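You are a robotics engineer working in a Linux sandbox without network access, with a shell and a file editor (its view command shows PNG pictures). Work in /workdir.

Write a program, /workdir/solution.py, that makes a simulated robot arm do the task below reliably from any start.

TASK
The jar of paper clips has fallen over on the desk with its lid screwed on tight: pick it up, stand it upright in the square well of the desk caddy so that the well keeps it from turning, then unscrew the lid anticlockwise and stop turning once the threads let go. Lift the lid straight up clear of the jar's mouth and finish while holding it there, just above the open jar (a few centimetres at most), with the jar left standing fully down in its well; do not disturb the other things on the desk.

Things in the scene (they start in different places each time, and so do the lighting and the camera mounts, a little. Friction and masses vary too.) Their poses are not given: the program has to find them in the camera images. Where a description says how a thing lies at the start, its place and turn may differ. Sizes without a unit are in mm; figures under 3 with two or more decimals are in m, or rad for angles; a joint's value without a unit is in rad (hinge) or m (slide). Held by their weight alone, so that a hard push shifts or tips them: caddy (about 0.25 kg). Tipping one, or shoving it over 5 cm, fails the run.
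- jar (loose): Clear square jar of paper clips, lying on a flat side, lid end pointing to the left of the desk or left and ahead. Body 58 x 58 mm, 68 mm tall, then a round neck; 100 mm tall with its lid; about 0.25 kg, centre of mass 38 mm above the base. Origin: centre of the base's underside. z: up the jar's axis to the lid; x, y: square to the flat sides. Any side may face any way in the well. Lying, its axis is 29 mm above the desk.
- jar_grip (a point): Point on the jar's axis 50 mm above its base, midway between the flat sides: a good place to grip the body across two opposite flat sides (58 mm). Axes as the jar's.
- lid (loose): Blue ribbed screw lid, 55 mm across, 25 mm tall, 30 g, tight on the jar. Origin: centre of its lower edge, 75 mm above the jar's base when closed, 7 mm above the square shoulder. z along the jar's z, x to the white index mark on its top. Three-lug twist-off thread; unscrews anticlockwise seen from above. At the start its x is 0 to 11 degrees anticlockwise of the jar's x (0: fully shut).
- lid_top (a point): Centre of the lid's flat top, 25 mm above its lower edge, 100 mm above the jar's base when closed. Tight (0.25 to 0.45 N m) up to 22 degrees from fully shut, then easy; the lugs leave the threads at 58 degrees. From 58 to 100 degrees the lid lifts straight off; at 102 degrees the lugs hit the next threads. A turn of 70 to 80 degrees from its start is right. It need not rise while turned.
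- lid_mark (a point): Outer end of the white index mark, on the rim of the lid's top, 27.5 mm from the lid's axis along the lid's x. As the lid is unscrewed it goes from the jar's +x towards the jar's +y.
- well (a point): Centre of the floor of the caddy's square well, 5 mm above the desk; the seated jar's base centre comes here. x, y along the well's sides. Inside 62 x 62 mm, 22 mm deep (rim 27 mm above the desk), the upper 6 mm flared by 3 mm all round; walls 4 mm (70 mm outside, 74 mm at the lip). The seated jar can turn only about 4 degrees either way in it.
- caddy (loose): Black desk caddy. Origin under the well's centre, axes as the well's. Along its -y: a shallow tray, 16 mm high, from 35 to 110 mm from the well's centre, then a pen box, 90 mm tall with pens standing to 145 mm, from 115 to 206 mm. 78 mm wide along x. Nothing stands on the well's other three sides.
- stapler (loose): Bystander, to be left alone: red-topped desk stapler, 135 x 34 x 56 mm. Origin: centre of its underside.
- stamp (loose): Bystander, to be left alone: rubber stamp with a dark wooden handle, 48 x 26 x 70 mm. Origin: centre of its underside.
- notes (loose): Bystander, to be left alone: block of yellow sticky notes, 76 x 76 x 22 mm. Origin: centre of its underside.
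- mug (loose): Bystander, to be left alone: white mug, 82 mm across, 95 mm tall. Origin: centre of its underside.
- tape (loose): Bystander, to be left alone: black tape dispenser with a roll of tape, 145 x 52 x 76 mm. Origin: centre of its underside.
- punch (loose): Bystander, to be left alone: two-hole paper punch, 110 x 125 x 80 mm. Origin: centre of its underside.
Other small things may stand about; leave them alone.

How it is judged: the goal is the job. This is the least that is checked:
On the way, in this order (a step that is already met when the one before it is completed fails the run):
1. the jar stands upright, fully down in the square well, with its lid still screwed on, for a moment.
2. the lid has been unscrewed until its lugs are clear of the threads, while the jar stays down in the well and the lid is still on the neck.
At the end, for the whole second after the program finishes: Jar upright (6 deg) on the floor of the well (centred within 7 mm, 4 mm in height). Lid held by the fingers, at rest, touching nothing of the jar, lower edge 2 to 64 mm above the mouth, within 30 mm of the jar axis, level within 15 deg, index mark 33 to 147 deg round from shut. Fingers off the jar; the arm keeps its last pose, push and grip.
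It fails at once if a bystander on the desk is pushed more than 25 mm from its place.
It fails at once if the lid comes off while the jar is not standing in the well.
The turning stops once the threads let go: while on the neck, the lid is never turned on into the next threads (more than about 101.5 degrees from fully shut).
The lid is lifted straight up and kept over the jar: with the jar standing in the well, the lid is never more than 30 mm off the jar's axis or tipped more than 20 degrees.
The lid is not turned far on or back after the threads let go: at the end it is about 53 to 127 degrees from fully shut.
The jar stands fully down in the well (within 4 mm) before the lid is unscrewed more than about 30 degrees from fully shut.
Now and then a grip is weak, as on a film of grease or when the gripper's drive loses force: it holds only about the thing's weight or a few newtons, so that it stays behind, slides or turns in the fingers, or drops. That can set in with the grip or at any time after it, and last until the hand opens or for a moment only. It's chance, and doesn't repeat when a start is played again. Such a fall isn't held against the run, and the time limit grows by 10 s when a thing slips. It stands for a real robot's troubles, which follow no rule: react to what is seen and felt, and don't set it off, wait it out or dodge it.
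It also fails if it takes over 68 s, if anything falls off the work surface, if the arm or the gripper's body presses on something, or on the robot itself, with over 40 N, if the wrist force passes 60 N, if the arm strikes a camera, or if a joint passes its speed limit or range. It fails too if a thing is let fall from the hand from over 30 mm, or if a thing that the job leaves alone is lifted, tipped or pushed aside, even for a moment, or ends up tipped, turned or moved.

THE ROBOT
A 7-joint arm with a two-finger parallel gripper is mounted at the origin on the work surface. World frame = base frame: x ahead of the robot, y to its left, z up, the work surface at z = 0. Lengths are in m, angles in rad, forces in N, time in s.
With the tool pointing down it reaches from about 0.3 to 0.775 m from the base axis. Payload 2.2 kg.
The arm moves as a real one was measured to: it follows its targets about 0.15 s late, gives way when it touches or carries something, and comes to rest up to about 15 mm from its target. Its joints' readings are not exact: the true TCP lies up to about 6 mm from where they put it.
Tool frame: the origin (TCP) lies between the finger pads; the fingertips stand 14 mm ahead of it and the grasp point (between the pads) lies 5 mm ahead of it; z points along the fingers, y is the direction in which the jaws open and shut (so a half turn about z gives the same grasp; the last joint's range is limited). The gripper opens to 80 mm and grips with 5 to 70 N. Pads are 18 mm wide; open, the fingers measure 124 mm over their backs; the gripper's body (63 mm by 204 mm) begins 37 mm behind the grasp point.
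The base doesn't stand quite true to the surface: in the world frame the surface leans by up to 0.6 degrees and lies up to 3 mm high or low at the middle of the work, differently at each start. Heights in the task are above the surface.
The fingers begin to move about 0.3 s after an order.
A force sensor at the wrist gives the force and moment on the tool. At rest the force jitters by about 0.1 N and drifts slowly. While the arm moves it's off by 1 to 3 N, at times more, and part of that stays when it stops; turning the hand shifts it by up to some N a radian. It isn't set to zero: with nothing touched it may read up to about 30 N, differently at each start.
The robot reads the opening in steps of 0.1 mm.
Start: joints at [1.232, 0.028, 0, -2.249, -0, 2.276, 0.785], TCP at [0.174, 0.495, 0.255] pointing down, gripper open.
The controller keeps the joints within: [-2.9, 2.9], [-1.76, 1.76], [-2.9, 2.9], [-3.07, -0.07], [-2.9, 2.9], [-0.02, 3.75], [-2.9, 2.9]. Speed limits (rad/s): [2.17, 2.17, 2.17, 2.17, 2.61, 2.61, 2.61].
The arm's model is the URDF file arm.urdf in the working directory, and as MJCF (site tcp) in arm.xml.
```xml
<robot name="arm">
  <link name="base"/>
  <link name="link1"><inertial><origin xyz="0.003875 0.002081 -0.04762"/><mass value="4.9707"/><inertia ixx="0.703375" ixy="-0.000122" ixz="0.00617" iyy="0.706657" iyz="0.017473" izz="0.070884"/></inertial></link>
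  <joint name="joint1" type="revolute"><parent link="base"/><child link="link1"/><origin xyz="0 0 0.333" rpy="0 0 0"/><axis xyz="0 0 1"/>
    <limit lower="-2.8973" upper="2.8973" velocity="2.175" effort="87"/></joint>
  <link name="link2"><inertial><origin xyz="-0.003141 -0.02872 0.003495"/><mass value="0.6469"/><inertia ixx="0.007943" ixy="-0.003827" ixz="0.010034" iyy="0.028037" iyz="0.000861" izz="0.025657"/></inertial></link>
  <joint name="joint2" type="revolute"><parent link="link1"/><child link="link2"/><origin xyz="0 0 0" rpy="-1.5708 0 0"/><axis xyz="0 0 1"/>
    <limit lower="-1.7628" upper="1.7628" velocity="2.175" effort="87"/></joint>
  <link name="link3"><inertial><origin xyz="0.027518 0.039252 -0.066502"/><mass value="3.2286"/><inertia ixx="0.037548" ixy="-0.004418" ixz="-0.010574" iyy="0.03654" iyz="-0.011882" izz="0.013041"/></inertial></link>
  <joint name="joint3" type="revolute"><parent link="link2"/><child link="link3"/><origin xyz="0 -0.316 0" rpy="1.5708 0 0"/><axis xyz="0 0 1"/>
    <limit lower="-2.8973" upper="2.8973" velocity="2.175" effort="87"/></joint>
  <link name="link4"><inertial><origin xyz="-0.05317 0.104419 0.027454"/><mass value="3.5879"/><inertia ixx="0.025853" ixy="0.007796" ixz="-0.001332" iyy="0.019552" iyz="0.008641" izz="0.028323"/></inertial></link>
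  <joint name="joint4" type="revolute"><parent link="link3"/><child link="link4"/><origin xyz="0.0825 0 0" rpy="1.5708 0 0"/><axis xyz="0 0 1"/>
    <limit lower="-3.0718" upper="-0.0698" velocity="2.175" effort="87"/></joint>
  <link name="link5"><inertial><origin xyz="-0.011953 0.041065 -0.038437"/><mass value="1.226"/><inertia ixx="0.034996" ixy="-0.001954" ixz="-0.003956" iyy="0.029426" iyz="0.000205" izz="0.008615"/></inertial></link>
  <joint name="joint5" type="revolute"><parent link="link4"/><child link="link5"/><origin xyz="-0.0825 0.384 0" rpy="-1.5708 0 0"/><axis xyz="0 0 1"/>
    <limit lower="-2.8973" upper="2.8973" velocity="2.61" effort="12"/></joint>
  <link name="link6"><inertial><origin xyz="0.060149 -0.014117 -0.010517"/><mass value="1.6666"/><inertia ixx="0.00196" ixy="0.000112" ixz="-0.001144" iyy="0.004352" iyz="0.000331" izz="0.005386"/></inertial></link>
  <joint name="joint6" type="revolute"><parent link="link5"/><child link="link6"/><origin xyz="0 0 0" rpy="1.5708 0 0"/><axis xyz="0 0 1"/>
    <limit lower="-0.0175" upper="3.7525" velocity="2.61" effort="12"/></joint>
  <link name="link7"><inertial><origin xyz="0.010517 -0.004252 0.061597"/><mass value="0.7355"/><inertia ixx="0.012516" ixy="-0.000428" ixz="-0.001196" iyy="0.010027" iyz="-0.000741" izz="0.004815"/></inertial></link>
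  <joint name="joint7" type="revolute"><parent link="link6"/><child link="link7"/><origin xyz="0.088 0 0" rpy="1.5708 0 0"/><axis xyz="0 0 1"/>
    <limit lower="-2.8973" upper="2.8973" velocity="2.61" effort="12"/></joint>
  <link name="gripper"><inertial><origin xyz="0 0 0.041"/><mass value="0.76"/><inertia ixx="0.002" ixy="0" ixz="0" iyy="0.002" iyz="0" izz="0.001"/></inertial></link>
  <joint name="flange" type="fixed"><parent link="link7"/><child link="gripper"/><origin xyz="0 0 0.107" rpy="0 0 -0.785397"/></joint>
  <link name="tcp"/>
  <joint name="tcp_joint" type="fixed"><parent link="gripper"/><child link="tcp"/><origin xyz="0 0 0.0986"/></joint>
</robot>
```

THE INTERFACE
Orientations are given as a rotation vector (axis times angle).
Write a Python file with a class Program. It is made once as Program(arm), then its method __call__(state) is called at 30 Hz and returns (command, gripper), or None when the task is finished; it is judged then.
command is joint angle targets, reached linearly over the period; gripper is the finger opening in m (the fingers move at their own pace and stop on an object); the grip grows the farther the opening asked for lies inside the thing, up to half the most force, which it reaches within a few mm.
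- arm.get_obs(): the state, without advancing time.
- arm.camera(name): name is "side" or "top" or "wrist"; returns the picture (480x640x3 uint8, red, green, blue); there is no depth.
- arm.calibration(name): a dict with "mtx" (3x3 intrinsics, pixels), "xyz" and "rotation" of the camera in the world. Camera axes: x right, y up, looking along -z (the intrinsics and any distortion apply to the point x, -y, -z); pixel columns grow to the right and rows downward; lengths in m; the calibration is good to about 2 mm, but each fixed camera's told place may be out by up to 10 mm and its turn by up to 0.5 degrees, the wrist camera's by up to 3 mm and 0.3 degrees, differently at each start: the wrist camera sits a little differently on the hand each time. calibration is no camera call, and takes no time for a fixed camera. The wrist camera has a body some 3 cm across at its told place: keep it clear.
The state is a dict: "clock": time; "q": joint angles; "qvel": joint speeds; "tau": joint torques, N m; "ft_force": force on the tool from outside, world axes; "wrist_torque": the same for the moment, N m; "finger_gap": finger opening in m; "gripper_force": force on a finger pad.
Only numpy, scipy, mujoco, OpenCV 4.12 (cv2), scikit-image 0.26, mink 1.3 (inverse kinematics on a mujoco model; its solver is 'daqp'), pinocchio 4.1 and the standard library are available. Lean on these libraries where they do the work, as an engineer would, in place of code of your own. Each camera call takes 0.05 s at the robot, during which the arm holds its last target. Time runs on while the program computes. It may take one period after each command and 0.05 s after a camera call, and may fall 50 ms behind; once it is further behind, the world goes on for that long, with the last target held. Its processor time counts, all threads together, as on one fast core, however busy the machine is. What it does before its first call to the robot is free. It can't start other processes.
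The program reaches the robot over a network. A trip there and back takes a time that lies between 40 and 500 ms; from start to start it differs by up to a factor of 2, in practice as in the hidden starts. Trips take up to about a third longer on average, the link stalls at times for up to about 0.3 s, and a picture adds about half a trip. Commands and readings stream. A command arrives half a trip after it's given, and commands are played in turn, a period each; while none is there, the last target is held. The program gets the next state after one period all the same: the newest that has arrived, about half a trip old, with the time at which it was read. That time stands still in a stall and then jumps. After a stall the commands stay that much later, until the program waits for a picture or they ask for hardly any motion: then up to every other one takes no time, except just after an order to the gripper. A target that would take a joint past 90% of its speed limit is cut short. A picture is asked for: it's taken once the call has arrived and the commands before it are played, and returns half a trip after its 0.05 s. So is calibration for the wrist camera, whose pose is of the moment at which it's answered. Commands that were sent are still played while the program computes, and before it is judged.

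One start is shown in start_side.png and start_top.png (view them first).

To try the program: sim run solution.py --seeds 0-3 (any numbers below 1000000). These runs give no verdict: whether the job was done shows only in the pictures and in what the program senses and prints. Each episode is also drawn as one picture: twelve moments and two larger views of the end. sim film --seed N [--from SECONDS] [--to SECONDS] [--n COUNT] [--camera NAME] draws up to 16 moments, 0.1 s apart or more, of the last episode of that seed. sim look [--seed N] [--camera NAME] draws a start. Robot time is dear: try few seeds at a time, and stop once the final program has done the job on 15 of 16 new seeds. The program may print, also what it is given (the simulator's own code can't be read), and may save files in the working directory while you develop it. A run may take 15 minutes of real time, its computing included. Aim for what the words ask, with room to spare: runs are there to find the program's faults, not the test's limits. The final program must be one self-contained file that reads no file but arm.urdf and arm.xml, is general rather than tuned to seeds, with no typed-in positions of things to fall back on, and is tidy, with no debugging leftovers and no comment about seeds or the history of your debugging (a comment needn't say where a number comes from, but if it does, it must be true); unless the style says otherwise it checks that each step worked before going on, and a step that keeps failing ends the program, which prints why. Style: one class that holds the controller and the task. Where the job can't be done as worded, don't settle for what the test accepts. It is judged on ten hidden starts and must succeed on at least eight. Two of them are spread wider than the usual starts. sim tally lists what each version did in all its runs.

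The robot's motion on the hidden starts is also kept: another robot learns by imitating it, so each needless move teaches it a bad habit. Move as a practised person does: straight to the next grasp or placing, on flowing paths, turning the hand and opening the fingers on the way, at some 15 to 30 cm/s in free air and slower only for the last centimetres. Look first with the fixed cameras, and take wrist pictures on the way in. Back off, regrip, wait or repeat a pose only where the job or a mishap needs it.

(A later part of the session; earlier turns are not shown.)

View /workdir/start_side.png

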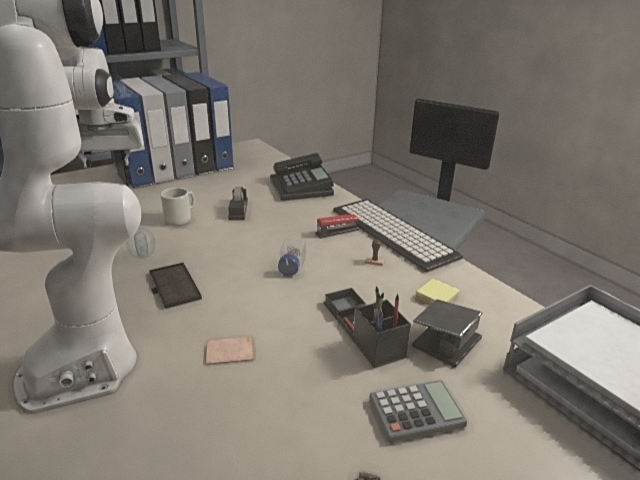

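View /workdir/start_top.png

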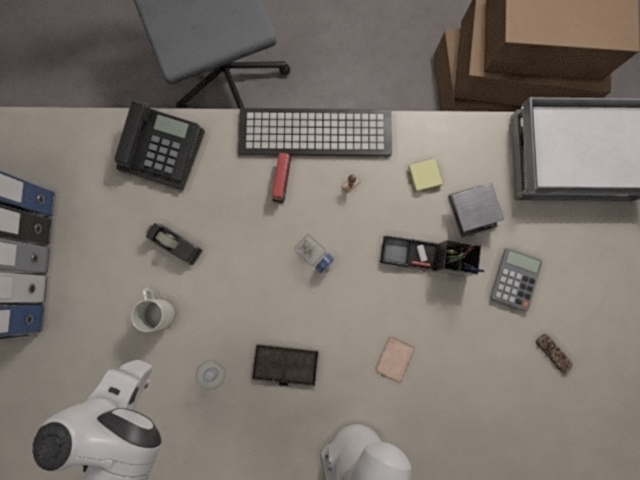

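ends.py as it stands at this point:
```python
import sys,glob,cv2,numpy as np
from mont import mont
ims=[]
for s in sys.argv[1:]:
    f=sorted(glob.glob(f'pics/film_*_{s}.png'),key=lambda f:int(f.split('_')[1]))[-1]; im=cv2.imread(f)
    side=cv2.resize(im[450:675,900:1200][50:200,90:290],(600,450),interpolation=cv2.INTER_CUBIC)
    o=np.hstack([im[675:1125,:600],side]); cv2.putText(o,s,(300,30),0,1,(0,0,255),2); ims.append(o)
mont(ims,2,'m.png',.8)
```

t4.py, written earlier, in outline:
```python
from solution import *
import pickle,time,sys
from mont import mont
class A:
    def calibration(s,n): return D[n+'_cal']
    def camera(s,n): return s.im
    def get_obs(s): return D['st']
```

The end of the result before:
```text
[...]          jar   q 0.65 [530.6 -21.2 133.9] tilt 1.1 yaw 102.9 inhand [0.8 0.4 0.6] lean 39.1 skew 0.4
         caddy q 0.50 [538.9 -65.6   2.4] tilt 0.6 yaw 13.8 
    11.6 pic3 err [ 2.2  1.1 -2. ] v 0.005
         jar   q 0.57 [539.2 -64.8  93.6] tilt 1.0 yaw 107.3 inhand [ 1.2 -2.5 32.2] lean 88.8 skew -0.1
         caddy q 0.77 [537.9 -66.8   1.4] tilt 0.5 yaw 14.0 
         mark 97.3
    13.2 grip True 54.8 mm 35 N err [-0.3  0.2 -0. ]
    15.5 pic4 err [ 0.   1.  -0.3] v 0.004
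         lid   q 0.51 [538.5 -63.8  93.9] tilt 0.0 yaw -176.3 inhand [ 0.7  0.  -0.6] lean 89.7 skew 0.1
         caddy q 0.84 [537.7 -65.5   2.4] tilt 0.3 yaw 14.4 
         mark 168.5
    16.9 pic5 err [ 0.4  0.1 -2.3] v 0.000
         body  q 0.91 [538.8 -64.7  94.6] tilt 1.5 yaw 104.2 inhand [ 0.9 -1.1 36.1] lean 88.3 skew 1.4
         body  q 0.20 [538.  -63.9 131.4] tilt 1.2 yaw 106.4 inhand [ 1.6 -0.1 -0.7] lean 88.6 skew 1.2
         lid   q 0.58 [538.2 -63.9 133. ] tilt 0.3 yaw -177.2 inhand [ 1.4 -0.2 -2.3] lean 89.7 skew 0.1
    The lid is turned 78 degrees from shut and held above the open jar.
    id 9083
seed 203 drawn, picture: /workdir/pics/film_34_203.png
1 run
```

```bash
cd /workdir && sim run solution.py --seeds 300-305 | grep -v "drawn\|printed"; python ends.py 300 301 302 303 304 305; sim tally | tail -1
```

View /workdir/m.png

```text
seed 300: ran (17.34 s, 1.12 s of it while the program computed)
  peaks (forces smoothed over 0.04 s; joint_speed as a share of its limit): {'wrist_N': 8.64, 'joint_speed': 0.69}
    The lid is turned 81 degrees from shut and held above the open jar.
seed 301: ran (29.55 s, 2.12 s of it while the program computed)
  peaks (forces smoothed over 0.04 s; joint_speed as a share of its limit): {'wrist_N': 6.92, 'joint_speed': 0.7}
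    The grip on the jar has given way.
    The lid is turned 80 degrees from shut and held above the open jar.
seed 302: ran (21.17 s, 4.52 s of it while the program computed)
  peaks (forces smoothed over 0.04 s; joint_speed as a share of its limit): {'wrist_N': 6.13, 'joint_speed': 0.64}
    The lid is turned 79 degrees from shut and held above the open jar.
seed 303: ran (18.17 s, 1.25 s of it while the program computed)
  peaks (forces smoothed over 0.04 s; joint_speed as a share of its limit): {'wrist_N': 8.85, 'joint_speed': 0.68}
    The lid is turned 78 degrees from shut and held above the open jar.
seed 304: ran (18.95 s, 1.2 s of it while the program computed)
  peaks (forces smoothed over 0.04 s; joint_speed as a share of its limit): {'wrist_N': 8.39, 'joint_speed': 0.69}
    The lid is turned 80 degrees from shut and held above the open jar.
seed 305: ran (20.82 s, 1.09 s of it while the program computed)
  peaks (forces smoothed over 0.04 s; joint_speed as a share of its limit): {'wrist_N': 5.33, 'joint_speed': 0.69}
    The grip on the lid has given way.
    The lid is turned 80 degrees from shut and held above the open jar.
6 run
version 21, solution.py as it stands: 6 runs, on seeds 300-305; peak wrist force 9 N, highest fall 1 mm, largest shift of a thing to be left alone 0 mm
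```

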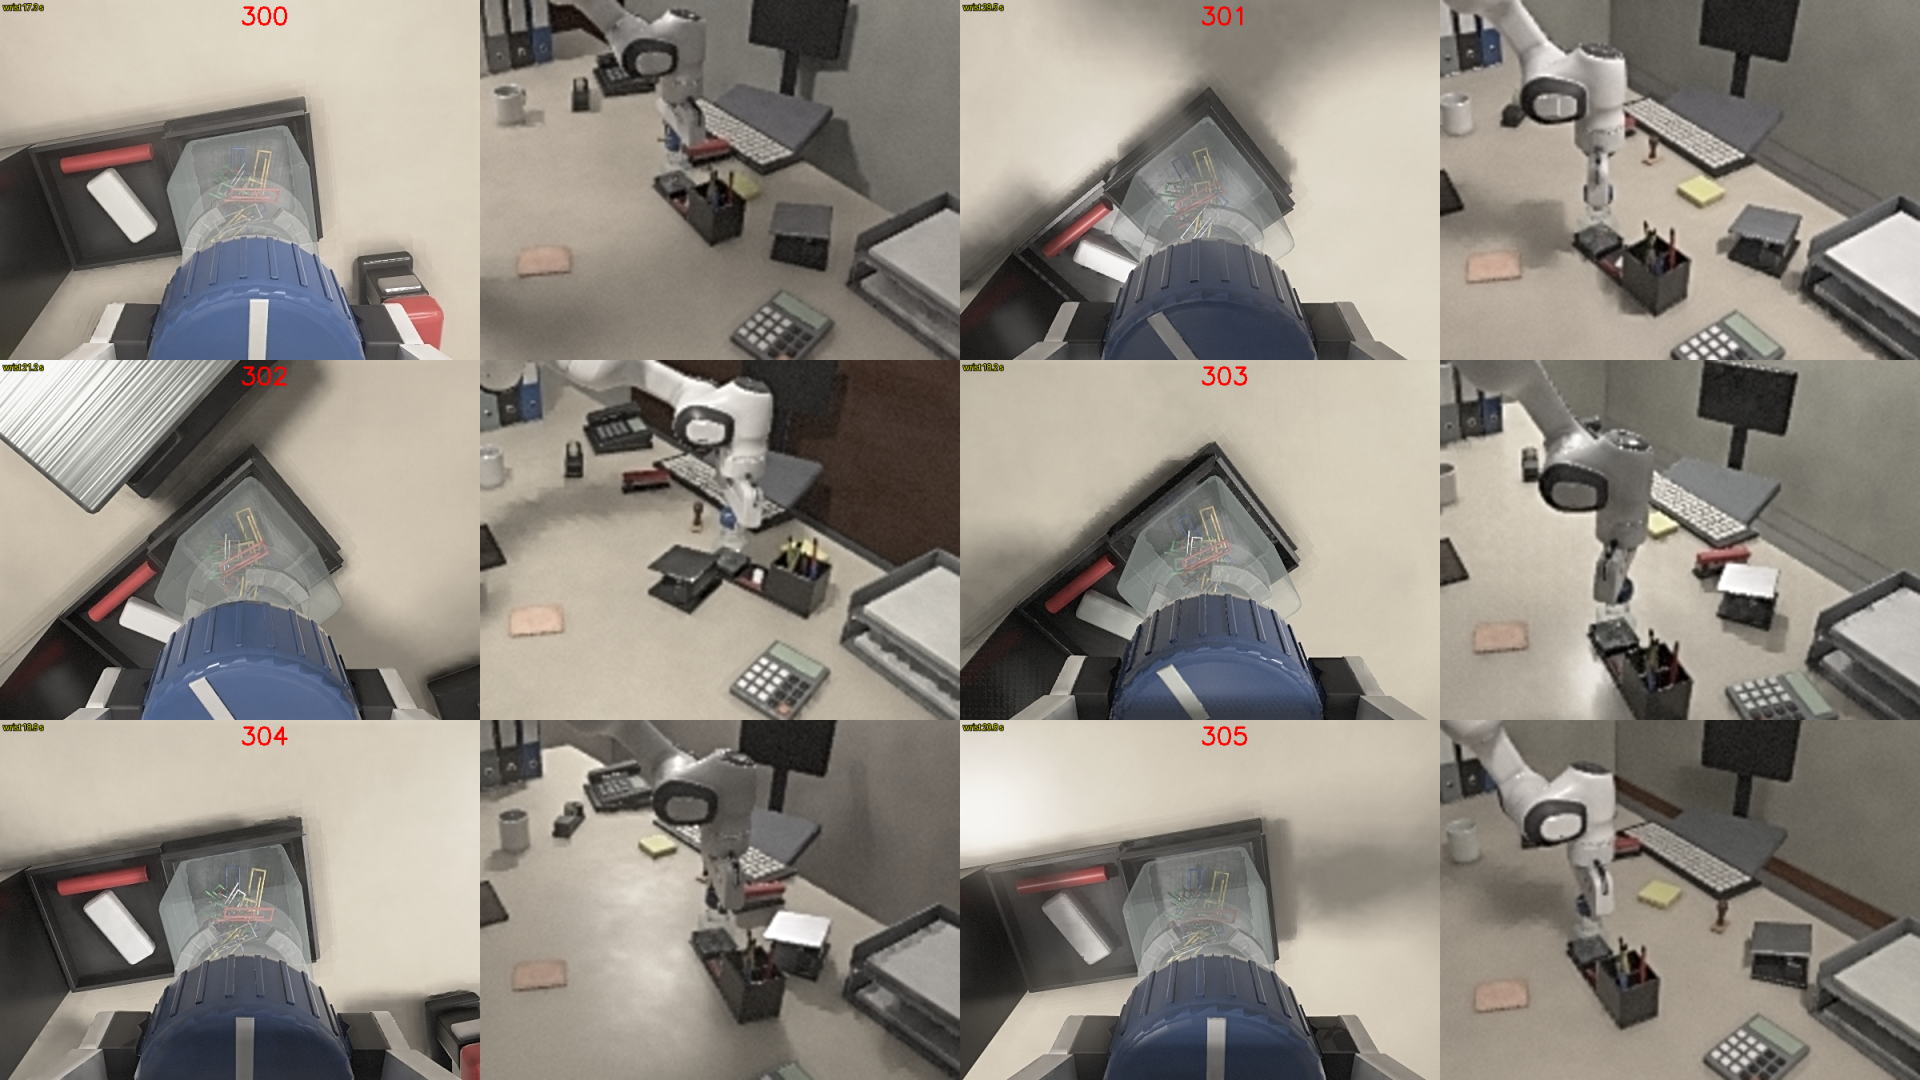

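```bash
cd /workdir && sim film --seed 301 --from 5 --to 21 --n 16 --camera wrist; ls pics/film*_302.png
```

View /workdir/pics/part_7_301.png

```bash
cd /workdir && cp pics/film*_302.png m1.png; sim look --seed 302 --camera top
```

View /workdir/m1.png

```text
picture: /workdir/pics/part_7_301.png
pics/film_40_302.png
```

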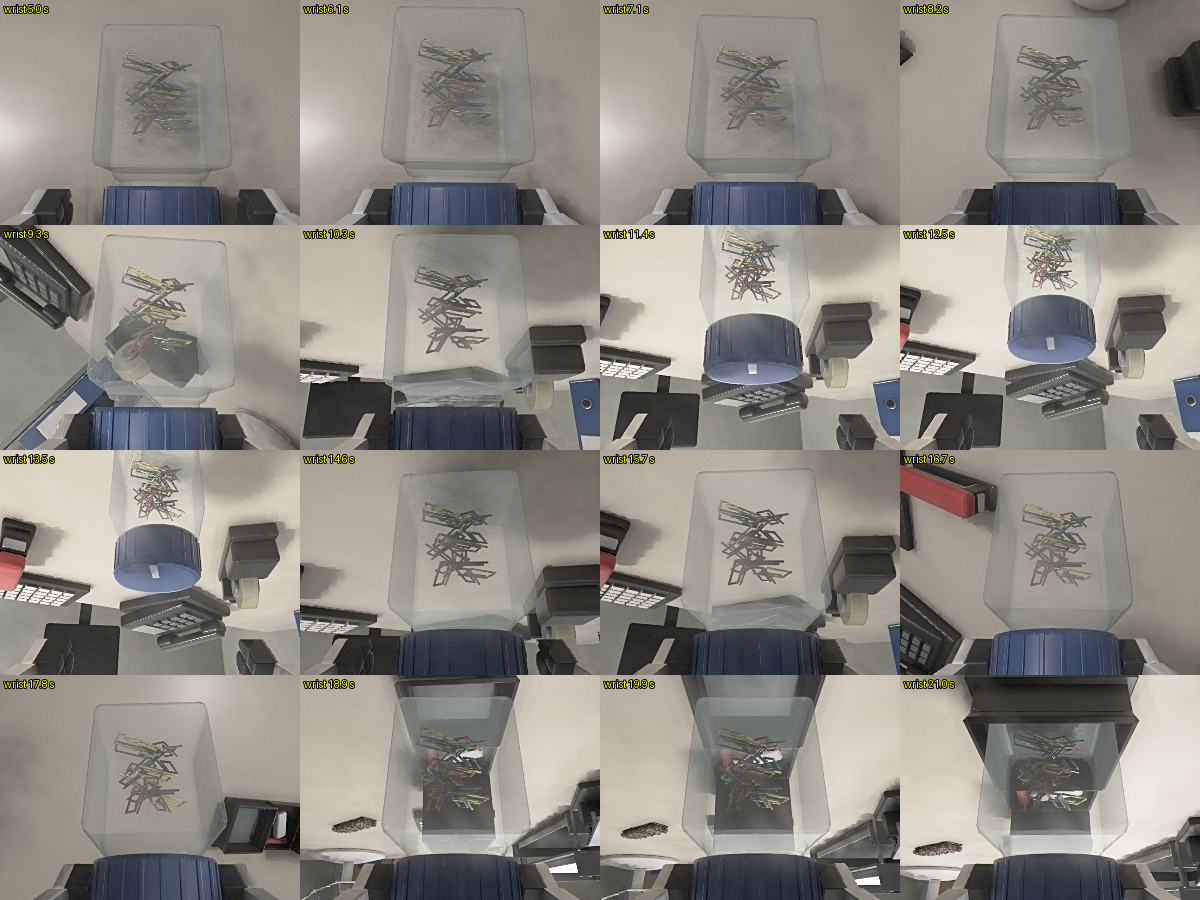

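```text
picture: /workdir/pics/look_233.png
```

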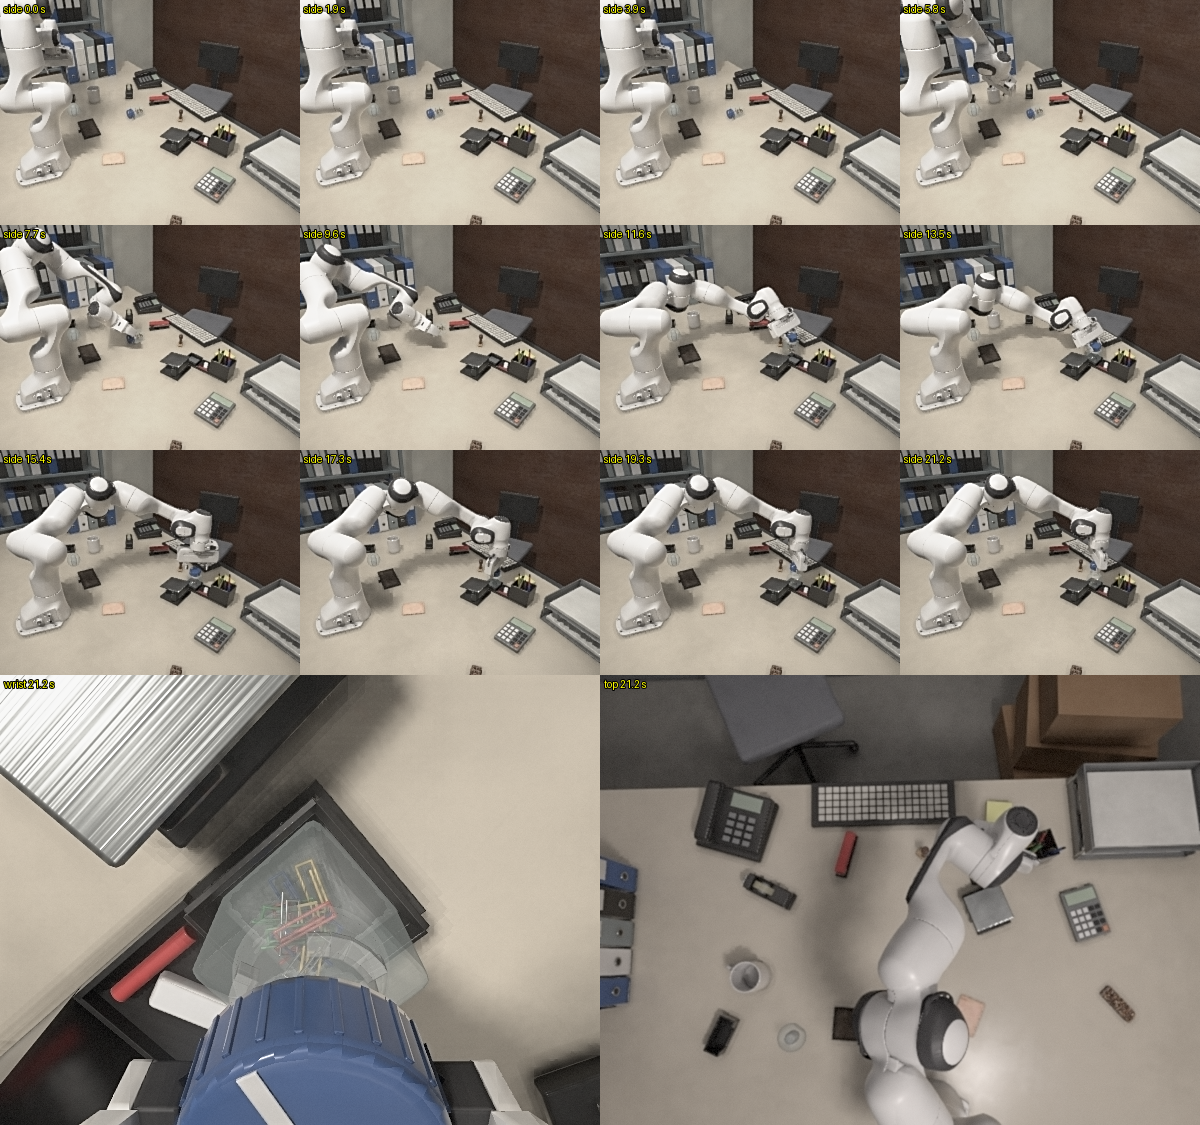

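```bash
cd /workdir && cp pics/look_233.png looks/top_302.png; python -c "
import cv2;print(cv2.imread('looks/top_302.png').shape,cv2.imread('looks/top_3.png').shape)"; ls looks | wc -l; python t4.py 302 303; cat > t16.py <<'E'
from t4 import *
P,jar=scene(int(sys.argv[1])); print(P.caddy[:3,3],np.degrees(yaw_of(P.caddy)))
for lean in LEANS:
  for side in (90,180,0):
    hold=grip(lean); seat=P.seat(yaw_of(P.caddy)+rad(side)); q=P.reach(P.beside_well(seat)@hold,P.q,then=seat@hold)
    if q is None: print(round(np.degrees(lean)),side,None); continue
    q2=P.ik(seat@hold,q); H=P.fk(q2); print(round(np.degrees(lean)),side,'room %.0f hand %.0f'%(1e3*P.arm_room(q2),1e3*P.hand_room(H)),'beside %.0f'%(1e3*P.arm_room(q,inv(hold))),q2)
E
python t16.py 302
```

View /workdir/m.png

```text
(480, 640, 3) (480, 640, 3)
201
302 [0.46 0.2  0.03] -171 cad  16 t 0.65 3.10 lean 45 roll 0 cost 3.6 room 69 [ 0.31  0.47  0.1  -2.36 -2.72  2.64 -2.59] [ 0.53  0.66 -0.66 -1.93 -0.74  2.58 -0.42]
[ 0.66 -0.15  0.  ] 16.0
45 90 room 5 hand 5 beside 21 [ 0.39  0.76 -0.57 -1.86 -0.82  2.63 -0.36]
45 180 room -19 hand -19 beside 7 [-0.2   0.62 -0.   -1.89  1.85  2.79  1.71]
45 0 None
38 90 room -1 hand -1 beside 21 [ 0.45  0.79 -0.61 -1.84 -0.96  2.57 -0.2 ]
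38 180 room -20 hand -20 beside 6 [-0.2   0.62 -0.04 -1.91  2.07  2.67  1.49]
38 0 None
52 90 room 5 hand 5 beside 21 [ 0.34  0.73 -0.52 -1.86 -0.65  2.66 -0.54]
52 180 room -9 hand -9 beside 7 [-0.21  0.63  0.04 -1.9   1.53  2.88  2.02]
52 0 None
31 90 room -7 hand -7 beside 21 [ 0.5   0.83 -0.63 -1.83 -1.07  2.5  -0.07]
31 180 room -19 hand -19 beside -8 [-0.22  0.62 -0.06 -1.95  2.21  2.53  1.34]
31 0 None
```

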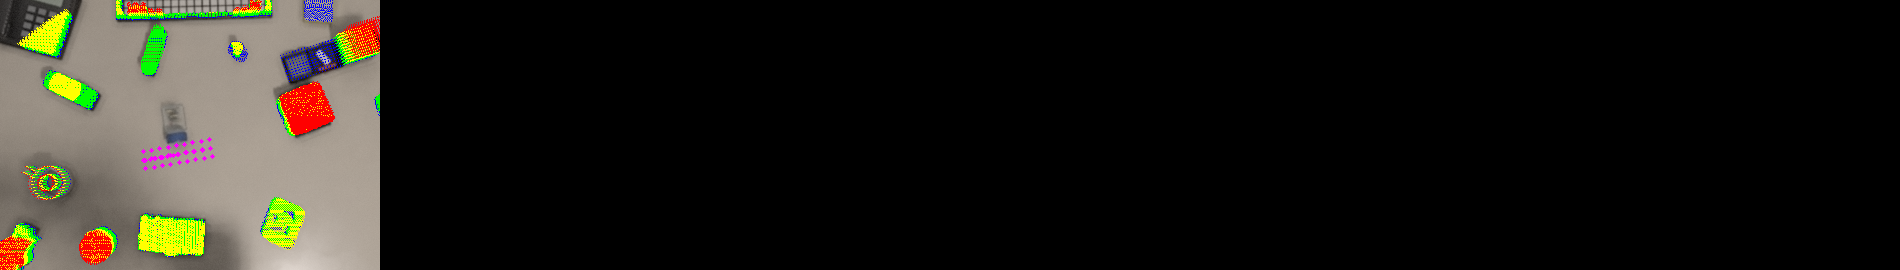

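```bash
cd /workdir && ls looks | sed 's/_.*//' | sort | uniq -c; time (for s in $(seq 400 559); do f=$(sim look --seed $s --camera top | sed 's/picture: //'); mv $f looks/top_$s.png; done); cat > t17.py <<'E'
from t4 import *
for i in range(int(sys.argv[1]),int(sys.argv[2])):
    try:
        t=time.process_time(); P,jar=scene(i); t1=time.process_time(); pl=P.plan_grasp(jar); t2=time.process_time()
        s=f"{i} {jar[:3,3]} {np.degrees(np.arctan2(jar[1,2],jar[0,2])):4.0f} cad {P.caddy[:2,3]} {np.degrees(yaw_of(P.caddy)):3.0f} t {t1-t:.2f} {t2-t1:.2f} least {P.least_room} lean {np.degrees(np.arcsin(-pl.grip[2,2])):.0f} room {1e3*min(1,P.arm_room(pl.q_grasp)):.0f}"
        if pl.rest is not None: s+=' SHIFT'
        else:
            path=P.transit(pl.q_view); r1=min(P.arm_room(q) for q in path); P.q=pl.q_grasp; h=inv(pl.grip); path=P.transit(pl.q_place,rise=.15,held=h); r2=min(P.arm_room(q,h) for q in path[3:])
            s+=f' in {1e3*min(1,r1):.0f} carry {1e3*min(1,r2):.0f} side {np.degrees(wrap(yaw_of(P.fk(pl.q_place)@h)-yaw_of(P.caddy))):.0f} jump {max(np.abs(np.diff(path,axis=0)).max(1)):.2f}'
        if tilt_of(jar)<1: s+=' STANDING'
        print(s)
    except Failure as e: print(i,'FAIL',e)
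E
for k in 0 1 2 3; do OMP_NUM_THREADS=1 python t17.py $((400+40*k)) $((440+40*k)) > o$k.txt & done; wait; cat o?.txt
```

```text
     80 side
     81 top
     40 wrist
400 [0.47 0.23 0.03] -138 cad [ 0.53 -0.19] -14 t 0.59 0.14 least 0.008 lean 45 room 87 in 76 carry 21 side 90 jump 0.27
401 [0.56 0.31 0.03]  144 cad [ 0.42 -0.  ]  13 t 0.46 0.05 least 0.008 lean 38 room 20 in 38 carry 21 side 90 jump 0.20
402 [0.54 0.33 0.03]  141 cad [ 0.51 -0.1 ]   6 t 0.50 0.06 least 0.008 lean 38 room 22 in 50 carry 21 side 90 jump 0.21
403 [0.51 0.19 0.03]  150 cad [ 0.42 -0.1 ]  -7 t 0.57 0.06 least 0.008 lean 45 room 56 in 61 carry 21 side 90 jump 0.19
404 [0.37 0.24 0.03]  120 cad [ 0.58 -0.19]   6 t 0.53 0.08 least 0.008 lean 45 room 73 in 34 carry 21 side 90 jump 0.22
405 [0.56 0.04 0.03]  -30 cad [ 0.57 -0.13]  11 t 0.59 0.05 least 0.008 lean 45 room 28 in 74 carry 21 side 90 jump 0.15
406 [0.45 0.02 0.03] -141 cad [ 0.56 -0.04]  -8 t 0.53 0.10 least 0.008 lean 45 room 30 in 65 carry 21 side 90 jump 0.20
407 [0.48 0.22 0.03] -159 cad [ 0.42 -0.12]   8 t 0.59 0.13 least 0.008 lean 45 room 79 in 71 carry 21 side 90 jump 0.27
408 [0.54 0.09 0.03]  114 cad [ 0.54 -0.17]   1 t 0.52 0.05 least 0.008 lean 45 room 65 in 87 carry 21 side 90 jump 0.23
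409 [0.58 0.27 0.03]  135 cad [ 0.5  -0.08]   2 t 0.46 0.05 least 0.008 lean 45 room 48 in 51 carry 21 side 90 jump 0.22
410 [0.41 0.17 0.03] -162 cad [ 0.59 -0.14]   5 t 0.58 0.17 least 0.008 lean 45 room 30 in 40 carry 21 side 90 jump 0.23
411 [0.47 0.3  0.03]  -15 cad [0.47 0.03]   5 t 0.55 0.07 least 0.008 lean 45 room 68 in 59 carry 21 side 90 jump 0.14
412 [0.7  0.1  0.03]    9 cad [ 0.58 -0.07]   8 t 0.55 0.12 least 0.008 lean -14 room 15 SHIFT
413 [0.48 0.19 0.03]   96 cad [ 0.52 -0.11]   6 t 0.64 0.11 least 0.008 lean 45 room 59 in 41 carry 21 side 90 jump 0.22
414 [0.66 0.27 0.03]   57 cad [ 0.62 -0.14] -17 t 0.56 0.19 least 0.008 lean 0 room 8 SHIFT
415 [0.45 0.23 0.03] -174 cad [0.53 0.05]  -2 t 0.49 0.13 least 0.008 lean 45 room 45 in 35 carry 21 side 90 jump 0.25
416 [0.46 0.11 0.03]  -54 cad [ 0.45 -0.  ]  -1 t 0.62 0.04 least 0.008 lean 45 room 24 in 73 carry 21 side 90 jump 0.14
417 [0.4  0.22 0.03]   90 cad [ 0.47 -0.11]  -7 t 0.52 0.08 least 0.008 lean 45 room 47 in 36 carry 21 side 90 jump 0.23
418 [0.6  0.35 0.03]  -30 cad [ 0.41 -0.16]  10 t 0.50 0.08 least 0.008 lean 38 room 36 in 69 carry 21 side 90 jump 0.14
419 [0.49 0.25 0.03]  114 cad [ 0.47 -0.06] -11 t 0.45 0.06 least 0.008 lean 45 room 43 in 31 carry 21 side 90 jump 0.22
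420 [0.55 0.28 0.03]   -3 cad [ 0.45 -0.21]  14 t 0.58 0.10 least 0.008 lean 45 room 47 in 45 carry 21 side 90 jump 0.18
421 [0.54 0.28 0.03]   72 cad [ 0.53 -0.18]  -6 t 0.57 0.09 least 0.008 lean 45 room 52 in 36 carry 21 side 90 jump 0.20
422 [0.55 0.01 0.03]  -84 cad [ 0.44 -0.11] -15 t 0.50 0.05 least 0.008 lean 45 room 26 in 59 carry 21 side 90 jump 0.13
423 [0.55 0.21 0.03]  -45 cad [ 0.46 -0.02]   3 t 0.51 0.06 least 0.008 lean 38 room 20 in 67 carry 21 side 90 jump 0.14
424 [0.55 0.21 0.03]  135 cad [ 0.64 -0.17]   6 t 0.55 0.08 least 0.008 lean 45 room 38 in 48 carry 21 side 90 jump 0.25
425 [0.45 0.27 0.03] -123 cad [ 0.42 -0.08]  15 t 0.49 0.11 least 0.008 lean 45 room 48 in 45 carry 21 side 90 jump 0.35
426 [0.47 0.06 0.03] -168 cad [ 0.48 -0.15]   7 t 0.42 0.11 least 0.008 lean 45 room 69 in 72 carry 21 side 90 jump 0.30
427 [0.57 0.23 0.03]  -63 cad [ 0.53 -0.24] -11 t 0.51 0.02 least 0.008 lean 31 room 9 in 56 carry 21 side 90 jump 0.12
428 [0.53 0.19 0.03]   33 cad [ 0.59 -0.1 ] -11 t 0.62 0.10 least 0.008 lean 45 room 44 in 40 carry 21 side 90 jump 0.18
429 [0.42 0.14 0.03] -156 cad [ 0.42 -0.11] -15 t 0.50 0.10 least 0.008 lean 45 room 30 in 36 carry 21 side 90 jump 0.23
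430 [0.49 0.32 0.03]  150 cad [ 0.58 -0.16]  14 t 0.44 0.07 least 0.008 lean 45 room 42 in 35 carry 21 side 90 jump 0.21
431 [0.54 0.14 0.03]  177 cad [ 0.61 -0.21]   2 t 0.66 0.14 least 0.008 lean 31 room 72 in 91 carry 21 side 90 jump 0.10
432 [0.53 0.12 0.03]  153 cad [ 0.57 -0.05]  -5 t 0.44 0.05 least 0.008 lean 45 room 53 in 77 carry 21 side 90 jump 0.19
433 [0.49 0.31 0.03]  138 cad [0.47 0.04]   6 t 0.58 0.06 least 0.008 lean 45 room 75 in 47 carry 21 side 90 jump 0.22
434 [0.57 0.12 0.03]  147 cad [ 0.51 -0.07]   8 t 0.56 0.05 least 0.008 lean 45 room 69 in 84 carry 21 side 90 jump 0.20
435 [0.6  0.31 0.03]  -78 cad [0.54 0.02] -17 t 0.53 0.03 least 0.008 lean 31 room 14 in 59 carry 21 side 90 jump 0.11
436 [0.47 0.24 0.03]  -54 cad [0.48 0.05]  14 t 0.48 0.03 least 0.008 lean 45 room 59 in 84 carry 21 side 90 jump 0.13
437 [0.39 0.25 0.03]  -78 cad [0.48 0.09] -15 t 0.44 0.06 least 0.008 lean 45 room 57 in 76 carry 21 side 90 jump 0.12
438 [0.59 0.28 0.03]   93 cad [ 0.55 -0.16]   1 t 0.58 0.09 least 0.008 lean 45 room 23 in 44 carry 21 side 90 jump 0.23
439 [0.62 0.2  0.03]  -36 cad [ 0.41 -0.12]   3 t 0.53 0.08 least 0.008 lean 0 room 52 SHIFT
440 [0.42 0.09 0.03]  141 cad [ 0.49 -0.21] -16 t 0.53 0.10 least 0.008 lean 45 room 48 in 63 carry 21 side 90 jump 0.19
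441 [0.52 0.24 0.03]  150 cad [ 0.48 -0.11]  -2 t 0.51 0.05 least 0.008 lean 45 room 51 in 44 carry 21 side 90 jump 0.21
442 [0.51 0.32 0.03]  168 cad [ 0.45 -0.21]  15 t 0.52 0.04 least 0.008 lean 45 room 43 in 58 carry 21 side 90 jump 0.17
443 [0.48 0.17 0.03]   48 cad [ 0.46 -0.15]  -2 t 0.52 0.10 least 0.008 lean 45 room 87 in 36 carry 21 side 90 jump 0.21
444 [0.54 0.23 0.03]  135 cad [ 0.41 -0.17]  -1 t 0.57 0.07 least 0.008 lean 45 room 74 in 55 carry 21 side 90 jump 0.23
445 [0.58 0.09 0.03]  -15 cad [ 0.46 -0.09]  11 t 0.70 0.06 least 0.008 lean 38 room 18 in 54 carry 21 side 90 jump 0.18
446 [0.61 0.12 0.03]  -18 cad [ 0.57 -0.01] -14 t 0.59 0.04 least 0.008 lean 38 room 15 in 45 carry 21 side 90 jump 0.14
447 [0.52 0.09 0.03]  -72 cad [ 0.46 -0.12]   8 t 0.59 0.06 least 0.008 lean 45 room 63 in 91 carry 21 side 90 jump 0.14
448 [0.6  0.15 0.03]   75 cad [ 0.61 -0.03]   7 t 0.54 0.08 least 0.008 lean 38 room 20 in 54 carry 21 side 90 jump 0.25
449 [0.68 0.24 0.03]  -42 cad [ 0.53 -0.13]  10 t 0.50 0.08 least 0.008 lean 0 room 34 SHIFT
450 [0.46 0.23 0.03]  -69 cad [0.61 0.08]   3 t 0.66 0.05 least 0.008 lean 45 room 74 in 91 carry 21 side 90 jump 0.10
451 [0.64 0.15 0.03]  -45 cad [ 0.65 -0.19]  -8 t 0.62 0.04 least 0.008 lean 45 room 21 in 48 carry 21 side 90 jump 0.12
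452 [0.47 0.11 0.03]  -63 cad [0.41 0.01] -14 t 0.51 0.04 least 0.008 lean 45 room 22 in 61 carry 21 side 90 jump 0.15
453 [0.48 0.26 0.03]  -48 cad [ 0.42 -0.14]  -1 t 0.45 0.04 least 0.008 lean 45 room 66 in 48 carry 21 side 90 jump 0.14
454 [0.5  0.32 0.03]  132 cad [ 0.54 -0.04] -11 t 0.52 0.04 least 0.008 lean 31 room 17 in 32 carry 21 side 90 jump 0.20
455 [0.47 0.15 0.03]  -69 cad [ 0.4  -0.19]  10 t 0.56 0.08 least 0.008 lean 45 room 97 in 91 carry 21 side 90 jump 0.16
456 [0.6  0.1  0.03]  -57 cad [ 0.41 -0.01]   1 t 0.53 0.06 least 0.008 lean 38 room 26 in 51 carry 21 side 90 jump 0.14
457 [0.44 0.19 0.03]  129 cad [ 0.58 -0.03] -11 t 0.58 0.12 least 0.008 lean 45 room 51 in 54 carry 17 side 90 jump 0.23
458 [0.48 0.19 0.03] -105 cad [ 0.54 -0.01] -11 t 0.51 0.09 least 0.008 lean 45 room 67 in 69 carry 21 side 90 jump 0.14
459 [0.48 0.15 0.03] -174 cad [ 0.46 -0.09]   7 t 0.51 0.16 least 0.008 lean 45 room 58 in 33 carry 21 side 90 jump 0.23
460 [0.45 0.2  0.03] -126 cad [ 0.58 -0.01]   3 t 0.52 0.11 least 0.008 lean 45 room 50 in 49 carry 21 side 90 jump 0.21
461 [0.49 0.26 0.03]   57 cad [ 0.55 -0.13] -13 t 0.53 0.10 least 0.008 lean 45 room 57 in 35 carry 21 side 90 jump 0.19
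462 [0.46 0.28 0.03]   42 cad [0.64 0.  ]  18 t 0.50 0.07 least 0.008 lean 45 room 49 in 53 carry 21 side 90 jump 0.16
463 [0.52 0.2  0.03] -105 cad [ 0.57 -0.09]  14 t 0.49 0.05 least 0.008 lean 45 room 87 in 87 carry 21 side 90 jump 0.16
464 [0.42 0.24 0.03] -165 cad [ 0.46 -0.16]  -9 t 0.49 0.12 least 0.008 lean 45 room 33 in 30 carry 21 side 90 jump 0.25
465 [0.7  0.07 0.03]   27 cad [ 0.49 -0.08]  -7 t 0.56 0.11 least 0.008 lean 0 room 48 SHIFT
466 [0.53 0.25 0.03]   57 cad [ 0.41 -0.08]   0 t 0.59 0.10 least 0.008 lean 45 room 51 in 53 carry 21 side 90 jump 0.23
467 [0.59 0.16 0.03] -150 cad [ 0.47 -0.13]  -8 t 0.67 0.12 least 0.008 lean 38 room 63 in 87 carry 21 side 90 jump 0.15
468 [0.58 0.19 0.03]  -36 cad [ 0.41 -0.13]   0 t 0.51 0.10 least 0.008 lean 0 room 66 SHIFT
469 [0.43 0.3  0.03] -174 cad [ 0.5  -0.07] -14 t 0.55 0.11 least 0.008 lean 31 room 31 in 58 carry 21 side 90 jump 0.14
470 [0.5  0.01 0.03]  150 cad [ 0.59 -0.04]  -8 t 0.60 0.33 least 0.008 lean 0 room 25 SHIFT
471 [0.61 0.07 0.03]   27 cad [0.44 0.01]  13 t 0.50 0.08 least 0.008 lean 45 room 18 in 55 carry 21 side 90 jump 0.21
472 [0.69 0.07 0.03]  -78 cad [0.45 0.01]  -6 t 0.53 0.10 least 0.008 lean 14 room 23 SHIFT
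473 [0.41 0.22 0.03] -174 cad [ 0.55 -0.09]   3 t 0.54 0.11 least 0.008 lean 45 room 21 in 30 carry 21 side 90 jump 0.24
474 [0.63 0.18 0.03]   72 cad [ 0.55 -0.08]   0 t 0.63 0.11 least 0.008 lean 14 room 38 SHIFT
475 [0.46 0.3  0.03]  144 cad [0.57 0.04]  -6 t 0.51 0.05 least 0.008 lean 45 room 49 in 37 carry 21 side 90 jump 0.22
476 [0.56 0.37 0.03]   93 cad [ 0.47 -0.1 ]  14 t 0.52 0.02 least 0.008 lean 31 room 17 in 31 carry 21 side 90 jump 0.24
477 [0.55 0.17 0.03]   84 cad [ 0.46 -0.19]   3 t 0.49 0.13 least 0.008 lean 45 room 55 in 66 carry 21 side 90 jump 0.22
478 [0.6  0.09 0.03] -141 cad [ 0.48 -0.01]   9 t 0.54 0.08 least 0.008 lean 45 room 32 in 67 carry 21 side 90 jump 0.21
479 [0.46 0.1  0.03]  -96 cad [0.56 0.01]  18 t 0.49 0.08 least 0.008 lean 45 room 26 in 75 carry 21 side 90 jump 0.20
480 [0.51 0.1  0.03] -162 cad [ 0.65 -0.14]  -1 t 0.59 0.18 least 0.008 lean 45 room 51 in 89 carry 21 side 90 jump 0.23
481 [0.5  0.32 0.03]  114 cad [ 0.53 -0.16]  -6 t 0.54 0.06 least 0.008 lean 38 room 20 in 42 carry 21 side 90 jump 0.23
482 [0.58 0.2  0.03]  171 cad [ 0.59 -0.22]  -7 t 0.53 0.05 least 0.008 lean 38 room 29 in 62 carry 21 side 90 jump 0.13
483 [0.56 0.24 0.03]   -0 cad [ 0.63 -0.04] -14 t 0.56 0.06 least 0.008 lean 38 room 33 in 63 carry 21 side 90 jump 0.14
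484 [0.56 0.22 0.03]  126 cad [ 0.56 -0.22]   7 t 0.66 0.06 least 0.008 lean 45 room 33 in 54 carry 21 side 90 jump 0.21
485 [0.44 0.3  0.03]   51 cad [ 0.45 -0.05]   9 t 0.50 0.08 least 0.008 lean 45 room 54 in 43 carry 21 side 90 jump 0.19
486 [0.44 0.28 0.03] -126 cad [ 0.47 -0.12] -13 t 0.57 0.11 least 0.008 lean 38 room 24 in 44 carry 21 side 90 jump 0.27
487 [0.62 0.06 0.03]    9 cad [ 0.42 -0.11]  -5 t 0.57 0.09 least 0.008 lean 38 room 19 in 57 carry 21 side 90 jump 0.19
488 [0.52 0.27 0.03] -153 cad [ 0.61 -0.15]  -1 t 0.65 0.21 least 0.008 lean 45 room 112 in 96 carry 20 side 90 jump 0.24
489 [0.58 0.09 0.03]  -12 cad [ 0.45 -0.11] -14 t 0.57 0.09 least 0.008 lean 45 room 36 in 58 carry 21 side 90 jump 0.16
490 [0.6  0.13 0.03] -129 cad [0.49 0.01]  13 t 0.54 0.04 least 0.008 lean 45 room 29 in 73 carry 21 side 90 jump 0.16
491 [0.59 0.2  0.03]   90 cad [ 0.49 -0.05]  -1 t 0.45 0.07 least 0.008 lean 38 room 19 in 71 carry 21 side 90 jump 0.22
492 [0.45 0.15 0.03]   75 cad [ 0.52 -0.09]  -9 t 0.53 0.11 least 0.008 lean 45 room 62 in 61 carry 21 side 90 jump 0.24
493 [0.63 0.09 0.03]  -30 cad [ 0.37 -0.17]   6 t 0.53 0.09 least 0.008 lean 38 room 23 in 62 carry 21 side 90 jump 0.17
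494 [0.63 0.12 0.03]  -21 cad [ 0.55 -0.17]  -1 t 0.56 0.07 least 0.008 lean -14 room 91 SHIFT
495 [0.57 0.15 0.03]    9 cad [ 0.57 -0.08]  11 t 0.56 0.09 least 0.008 lean 45 room 43 in 69 carry 21 side 90 jump 0.15
496 [0.52 0.29 0.03]  -30 cad [0.54 0.  ]  14 t 0.48 0.04 least 0.008 lean 45 room 53 in 63 carry 21 side 90 jump 0.12
497 [0.62 0.19 0.03] -126 cad [ 0.54 -0.14] -10 t 0.61 0.07 least 0.008 lean 45 room 26 in 83 carry 21 side 90 jump 0.15
498 [0.55 0.37 0.03]  141 cad [ 0.41 -0.01]  13 t 0.51 0.10 least 0.008 lean 0 room 40 SHIFT
499 [0.56 0.1  0.03]  -39 cad [ 0.46 -0.22] -15 t 0.45 0.05 least 0.008 lean 45 room 38 in 70 carry 21 side 90 jump 0.15
500 [0.61 0.13 0.03]   -3 cad [ 0.5  -0.02]  11 t 0.48 0.08 least 0.008 lean 0 room 49 SHIFT
501 [0.52 0.28 0.03]  -39 cad [ 0.4  -0.13]   9 t 0.53 0.07 least 0.008 lean 45 room 43 in 77 carry 21 side 90 jump 0.14
502 [0.55 0.19 0.03]  156 cad [ 0.57 -0.19]  -2 t 0.60 0.06 least 0.008 lean 45 room 66 in 72 carry 21 side 90 jump 0.20
503 [0.44 0.32 0.03]  132 cad [ 0.65 -0.05]   6 t 0.50 0.03 least 0.008 lean 31 room 21 in 37 carry 21 side 90 jump 0.22
504 [0.47 0.23 0.03]  165 cad [ 0.43 -0.12]   3 t 0.52 0.05 least 0.008 lean 45 room 26 in 68 carry 21 side 90 jump 0.18
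505 [0.6  0.32 0.03]  105 cad [ 0.52 -0.01]  16 t 0.56 0.05 least 0.008 lean 31 room 13 in 39 carry 21 side 90 jump 0.21
506 [0.49 0.09 0.03]    3 cad [ 0.59 -0.11]   0 t 0.51 0.09 least 0.008 lean 45 room 64 in 97 carry 21 side 90 jump 0.15
507 [0.52 0.   0.03] -129 cad [ 0.56 -0.19] -11 t 0.53 0.07 least 0.008 lean 45 room 46 in 78 carry 21 side 90 jump 0.15
508 [0.52 0.22 0.03]   21 cad [ 0.49 -0.15]   9 t 0.65 0.09 least 0.008 lean 45 room 52 in 70 carry 21 side 90 jump 0.16
509 [0.52 0.32 0.03]  -27 cad [ 0.42 -0.08]  -5 t 0.53 0.06 least 0.008 lean 45 room 57 in 52 carry 21 side 90 jump 0.13
510 [0.65 0.12 0.03]   63 cad [ 0.57 -0.05]  14 t 0.58 0.08 least 0.008 lean 38 room 22 in 59 carry 17 side 90 jump 0.22
511 [0.58 0.16 0.03]  -36 cad [ 0.61 -0.18]  -8 t 0.51 0.04 least 0.008 lean 38 room 19 in 63 carry 21 side 90 jump 0.15
512 [0.63 0.22 0.03]   87 cad [ 0.5  -0.19] -10 t 0.56 0.05 least 0.008 lean 38 room 11 in 76 carry 21 side 90 jump 0.23
513 [0.61 0.18 0.03]  123 cad [ 0.59 -0.03] -15 t 0.58 0.07 least 0.008 lean 45 room 13 in 61 carry 21 side 90 jump 0.22
514 [0.52 0.18 0.03]  -45 cad [ 0.39 -0.19]  10 t 0.51 0.06 least 0.008 lean 45 room 25 in 42 carry 21 side 90 jump 0.14
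515 [0.42 0.29 0.03]  -93 cad [ 0.45 -0.07]  -8 t 0.57 0.09 least 0.008 lean 45 room 37 in 46 carry 21 side 90 jump 0.17
516 [0.53 0.31 0.03]   63 cad [ 0.42 -0.06]  -2 t 0.49 0.09 least 0.008 lean 45 room 52 in 39 carry 21 side 90 jump 0.23
517 [0.48 0.05 0.03] -126 cad [ 0.45 -0.18]   2 t 0.56 0.07 least 0.008 lean 45 room 83 in 79 carry 21 side 90 jump 0.22
518 [0.5  0.13 0.03]  -87 cad [ 0.62 -0.2 ] -10 t 0.64 0.04 least 0.008 lean 45 room 57 in 87 carry 21 side 90 jump 0.10
519 [0.36 0.34 0.03]   96 cad [ 0.59 -0.13]  10 t 0.53 0.02 least 0.008 lean 31 room 18 in 33 carry 21 side 90 jump 0.22
520 [0.46 0.14 0.03]  180 cad [ 0.43 -0.04]  -2 t 0.52 0.13 least 0.008 lean 45 room 36 in 33 carry 21 side 90 jump 0.24
521 [0.63 0.22 0.03]  117 cad [ 0.52 -0.07]  -7 t 0.46 0.06 least 0.008 lean 45 room 10 in 44 carry 21 side 90 jump 0.22
522 [0.49 0.26 0.03] -111 cad [ 0.5  -0.23]  18 t 0.56 0.04 least 0.008 lean 45 room 65 in 89 carry 21 side 90 jump 0.12
523 [0.53 0.2  0.03]   36 cad [ 0.45 -0.03] -15 t 0.46 0.08 least 0.008 lean 38 room 34 in 64 carry 21 side 90 jump 0.20
524 [0.54 0.17 0.03]  -93 cad [ 0.59 -0.06] -15 t 0.59 0.04 least 0.008 lean 45 room 36 in 84 carry 21 side 90 jump 0.10
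525 [0.65 0.07 0.03] -120 cad [ 0.58 -0.1 ]   7 t 0.58 0.05 least 0.008 lean 45 room 13 in 75 carry 21 side 90 jump 0.14
526 [0.56 0.32 0.03]  150 cad [ 0.62 -0.04]   9 t 0.57 0.03 least 0.008 lean 31 room 10 in 43 carry 21 side 90 jump 0.17
527 [0.5  0.36 0.03]  111 cad [0.59 0.02]  -8 t 0.56 0.13 least 0.008 lean 14 room 45 SHIFT
528 [0.62 0.17 0.03]  -87 cad [ 0.51 -0.08]   0 t 0.49 0.03 least 0.008 lean 45 room 42 in 68 carry 21 side 90 jump 0.10
529 [0.43 0.16 0.03]  141 cad [0.5  0.01]  11 t 0.55 0.09 least 0.008 lean 38 room 28 in 42 carry 21 side 90 jump 0.22
530 [0.51 0.17 0.03]  -60 cad [ 0.53 -0.07] -14 t 0.44 0.04 least 0.008 lean 38 room 17 in 75 carry 21 side 90 jump 0.12
531 [0.48 0.3  0.03]  -24 cad [ 0.63 -0.1 ]  -6 t 0.60 0.04 least 0.008 lean 45 room 60 in 37 carry 21 side 90 jump 0.12
532 [0.44 0.24 0.03]  174 cad [ 0.49 -0.05]   1 t 0.57 0.11 least 0.008 lean 38 room 33 in 78 carry 21 side 90 jump 0.16
533 [0.43 0.08 0.03] -111 cad [0.51 0.01]   7 t 0.51 0.07 least 0.008 lean 45 room 19 in 43 carry 21 side 90 jump 0.24
534 [0.46 0.32 0.03]  -99 cad [ 0.54 -0.05]   8 t 0.56 0.07 least 0.008 lean 45 room 73 in 70 carry 21 side 90 jump 0.14
535 [0.45 0.2  0.03] -141 cad [ 0.58 -0.18]  -8 t 0.59 0.12 least 0.008 lean 45 room 66 in 56 carry 21 side 90 jump 0.27
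536 [0.53 0.08 0.03]  132 cad [ 0.48 -0.16] -16 t 0.61 0.06 least 0.008 lean 45 room 80 in 82 carry 21 side 90 jump 0.21
537 [0.54 0.21 0.03]  171 cad [ 0.5 -0.1] -10 t 0.51 0.06 least 0.008 lean 38 room 64 in 76 carry 21 side 90 jump 0.14
538 [0.42 0.27 0.03]  171 cad [ 0.5  -0.01]   1 t 0.55 0.09 least 0.008 lean 38 room 36 in 61 carry 21 side 90 jump 0.17
539 [0.41 0.14 0.03] -141 cad [ 0.42 -0.08]   6 t 0.66 0.12 least 0.008 lean 45 room 25 in 36 carry 21 side 90 jump 0.44
540 [0.42 0.24 0.03]  141 cad [ 0.51 -0.1 ] -16 t 0.50 0.09 least 0.008 lean 38 room 80 in 57 carry 21 side 90 jump 0.22
541 [0.57 0.27 0.03] -171 cad [ 0.55 -0.16]   5 t 0.53 0.07 least 0.008 lean 38 room 46 in 55 carry 21 side 90 jump 0.10
542 [0.61 0.21 0.03]  -84 cad [0.55 0.03]   7 t 0.54 0.04 least 0.008 lean 45 room 28 in 64 carry 21 side 90 jump 0.12
543 [0.52 0.11 0.03]  171 cad [ 0.44 -0.05]  -5 t 0.54 0.11 least 0.008 lean 31 room 44 in 91 carry 21 side 90 jump 0.13
544 [0.39 0.21 0.03]  132 cad [ 0.44 -0.16]  11 t 0.52 0.11 least 0.008 lean 45 room 41 in 41 carry 21 side 90 jump 0.20
545 [0.37 0.36 0.03]   87 cad [ 0.54 -0.05]   5 t 0.58 0.09 least 0.008 lean 0 room 22 SHIFT
546 [0.59 0.26 0.03]  156 cad [0.58 0.01]  -7 t 0.55 0.05 least 0.008 lean 45 room 49 in 48 carry 21 side 90 jump 0.19
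547 [0.42 0.17 0.03]   99 cad [ 0.45 -0.  ] -10 t 0.51 0.10 least 0.008 lean 38 room 25 in 43 carry 21 side 90 jump 0.21
548 [0.51 0.24 0.03]  -78 cad [ 0.37 -0.2 ]   7 t 0.56 0.05 least 0.008 lean 45 room 66 in 100 carry 21 side 90 jump 0.19
549 [0.46 0.19 0.03]  -63 cad [ 0.51 -0.17]   8 t 0.63 0.05 least 0.008 lean 45 room 84 in 94 carry 21 side 90 jump 0.14
550 [0.61 0.03 0.03]  171 cad [0.44 0.03]   6 t 0.46 0.03 least 0.008 lean 31 room 13 in 17 carry 21 side 90 jump 0.14
551 [0.54 0.32 0.03]   96 cad [ 0.49 -0.17] -15 t 0.60 0.10 least 0.008 lean 45 room 48 in 41 carry 21 side 90 jump 0.24
552 [0.52 0.28 0.03]  102 cad [ 0.46 -0.07]  10 t 0.53 0.11 least 0.008 lean 45 room 46 in 33 carry 21 side 90 jump 0.21
553 [0.61 0.08 0.03]   15 cad [ 0.4  -0.09]  14 t 0.56 0.02 least 0.008 lean 31 room 8 in 48 carry 21 side 90 jump 0.18
554 [0.47 0.13 0.03] -129 cad [ 0.62 -0.21]  -7 t 0.60 0.10 least 0.008 lean 45 room 66 in 57 carry 21 side 90 jump 0.19
555 [0.58 0.21 0.03]  -51 cad [ 0.55 -0.19] -15 t 0.53 0.02 least 0.008 lean 31 room 10 in 65 carry 21 side 90 jump 0.14
556 [0.62 0.07 0.03]   93 cad [ 0.46 -0.03]   0 t 0.55 0.04 least 0.008 lean 45 room 26 in 64 carry 21 side 90 jump 0.23
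557 [0.63 0.05 0.03] -105 cad [ 0.62 -0.06]  -9 t 0.60 0.06 least 0.008 lean 38 room 23 in 71 carry 21 side 90 jump 0.09
558 [0.46 0.23 0.03]   51 cad [ 0.48 -0.14]   2 t 0.49 0.07 least 0.008 lean 45 room 83 in 42 carry 21 side 90 jump 0.19
559 [0.53 0.3  0.03]   33 cad [ 0.55 -0.05]  11 t 0.49 0.07 least 0.008 lean 38 room 25 in 34 carry 21 side 90 jump 0.17

real	6m35.294s
user	0m4.557s
sys	0m1.091s
```

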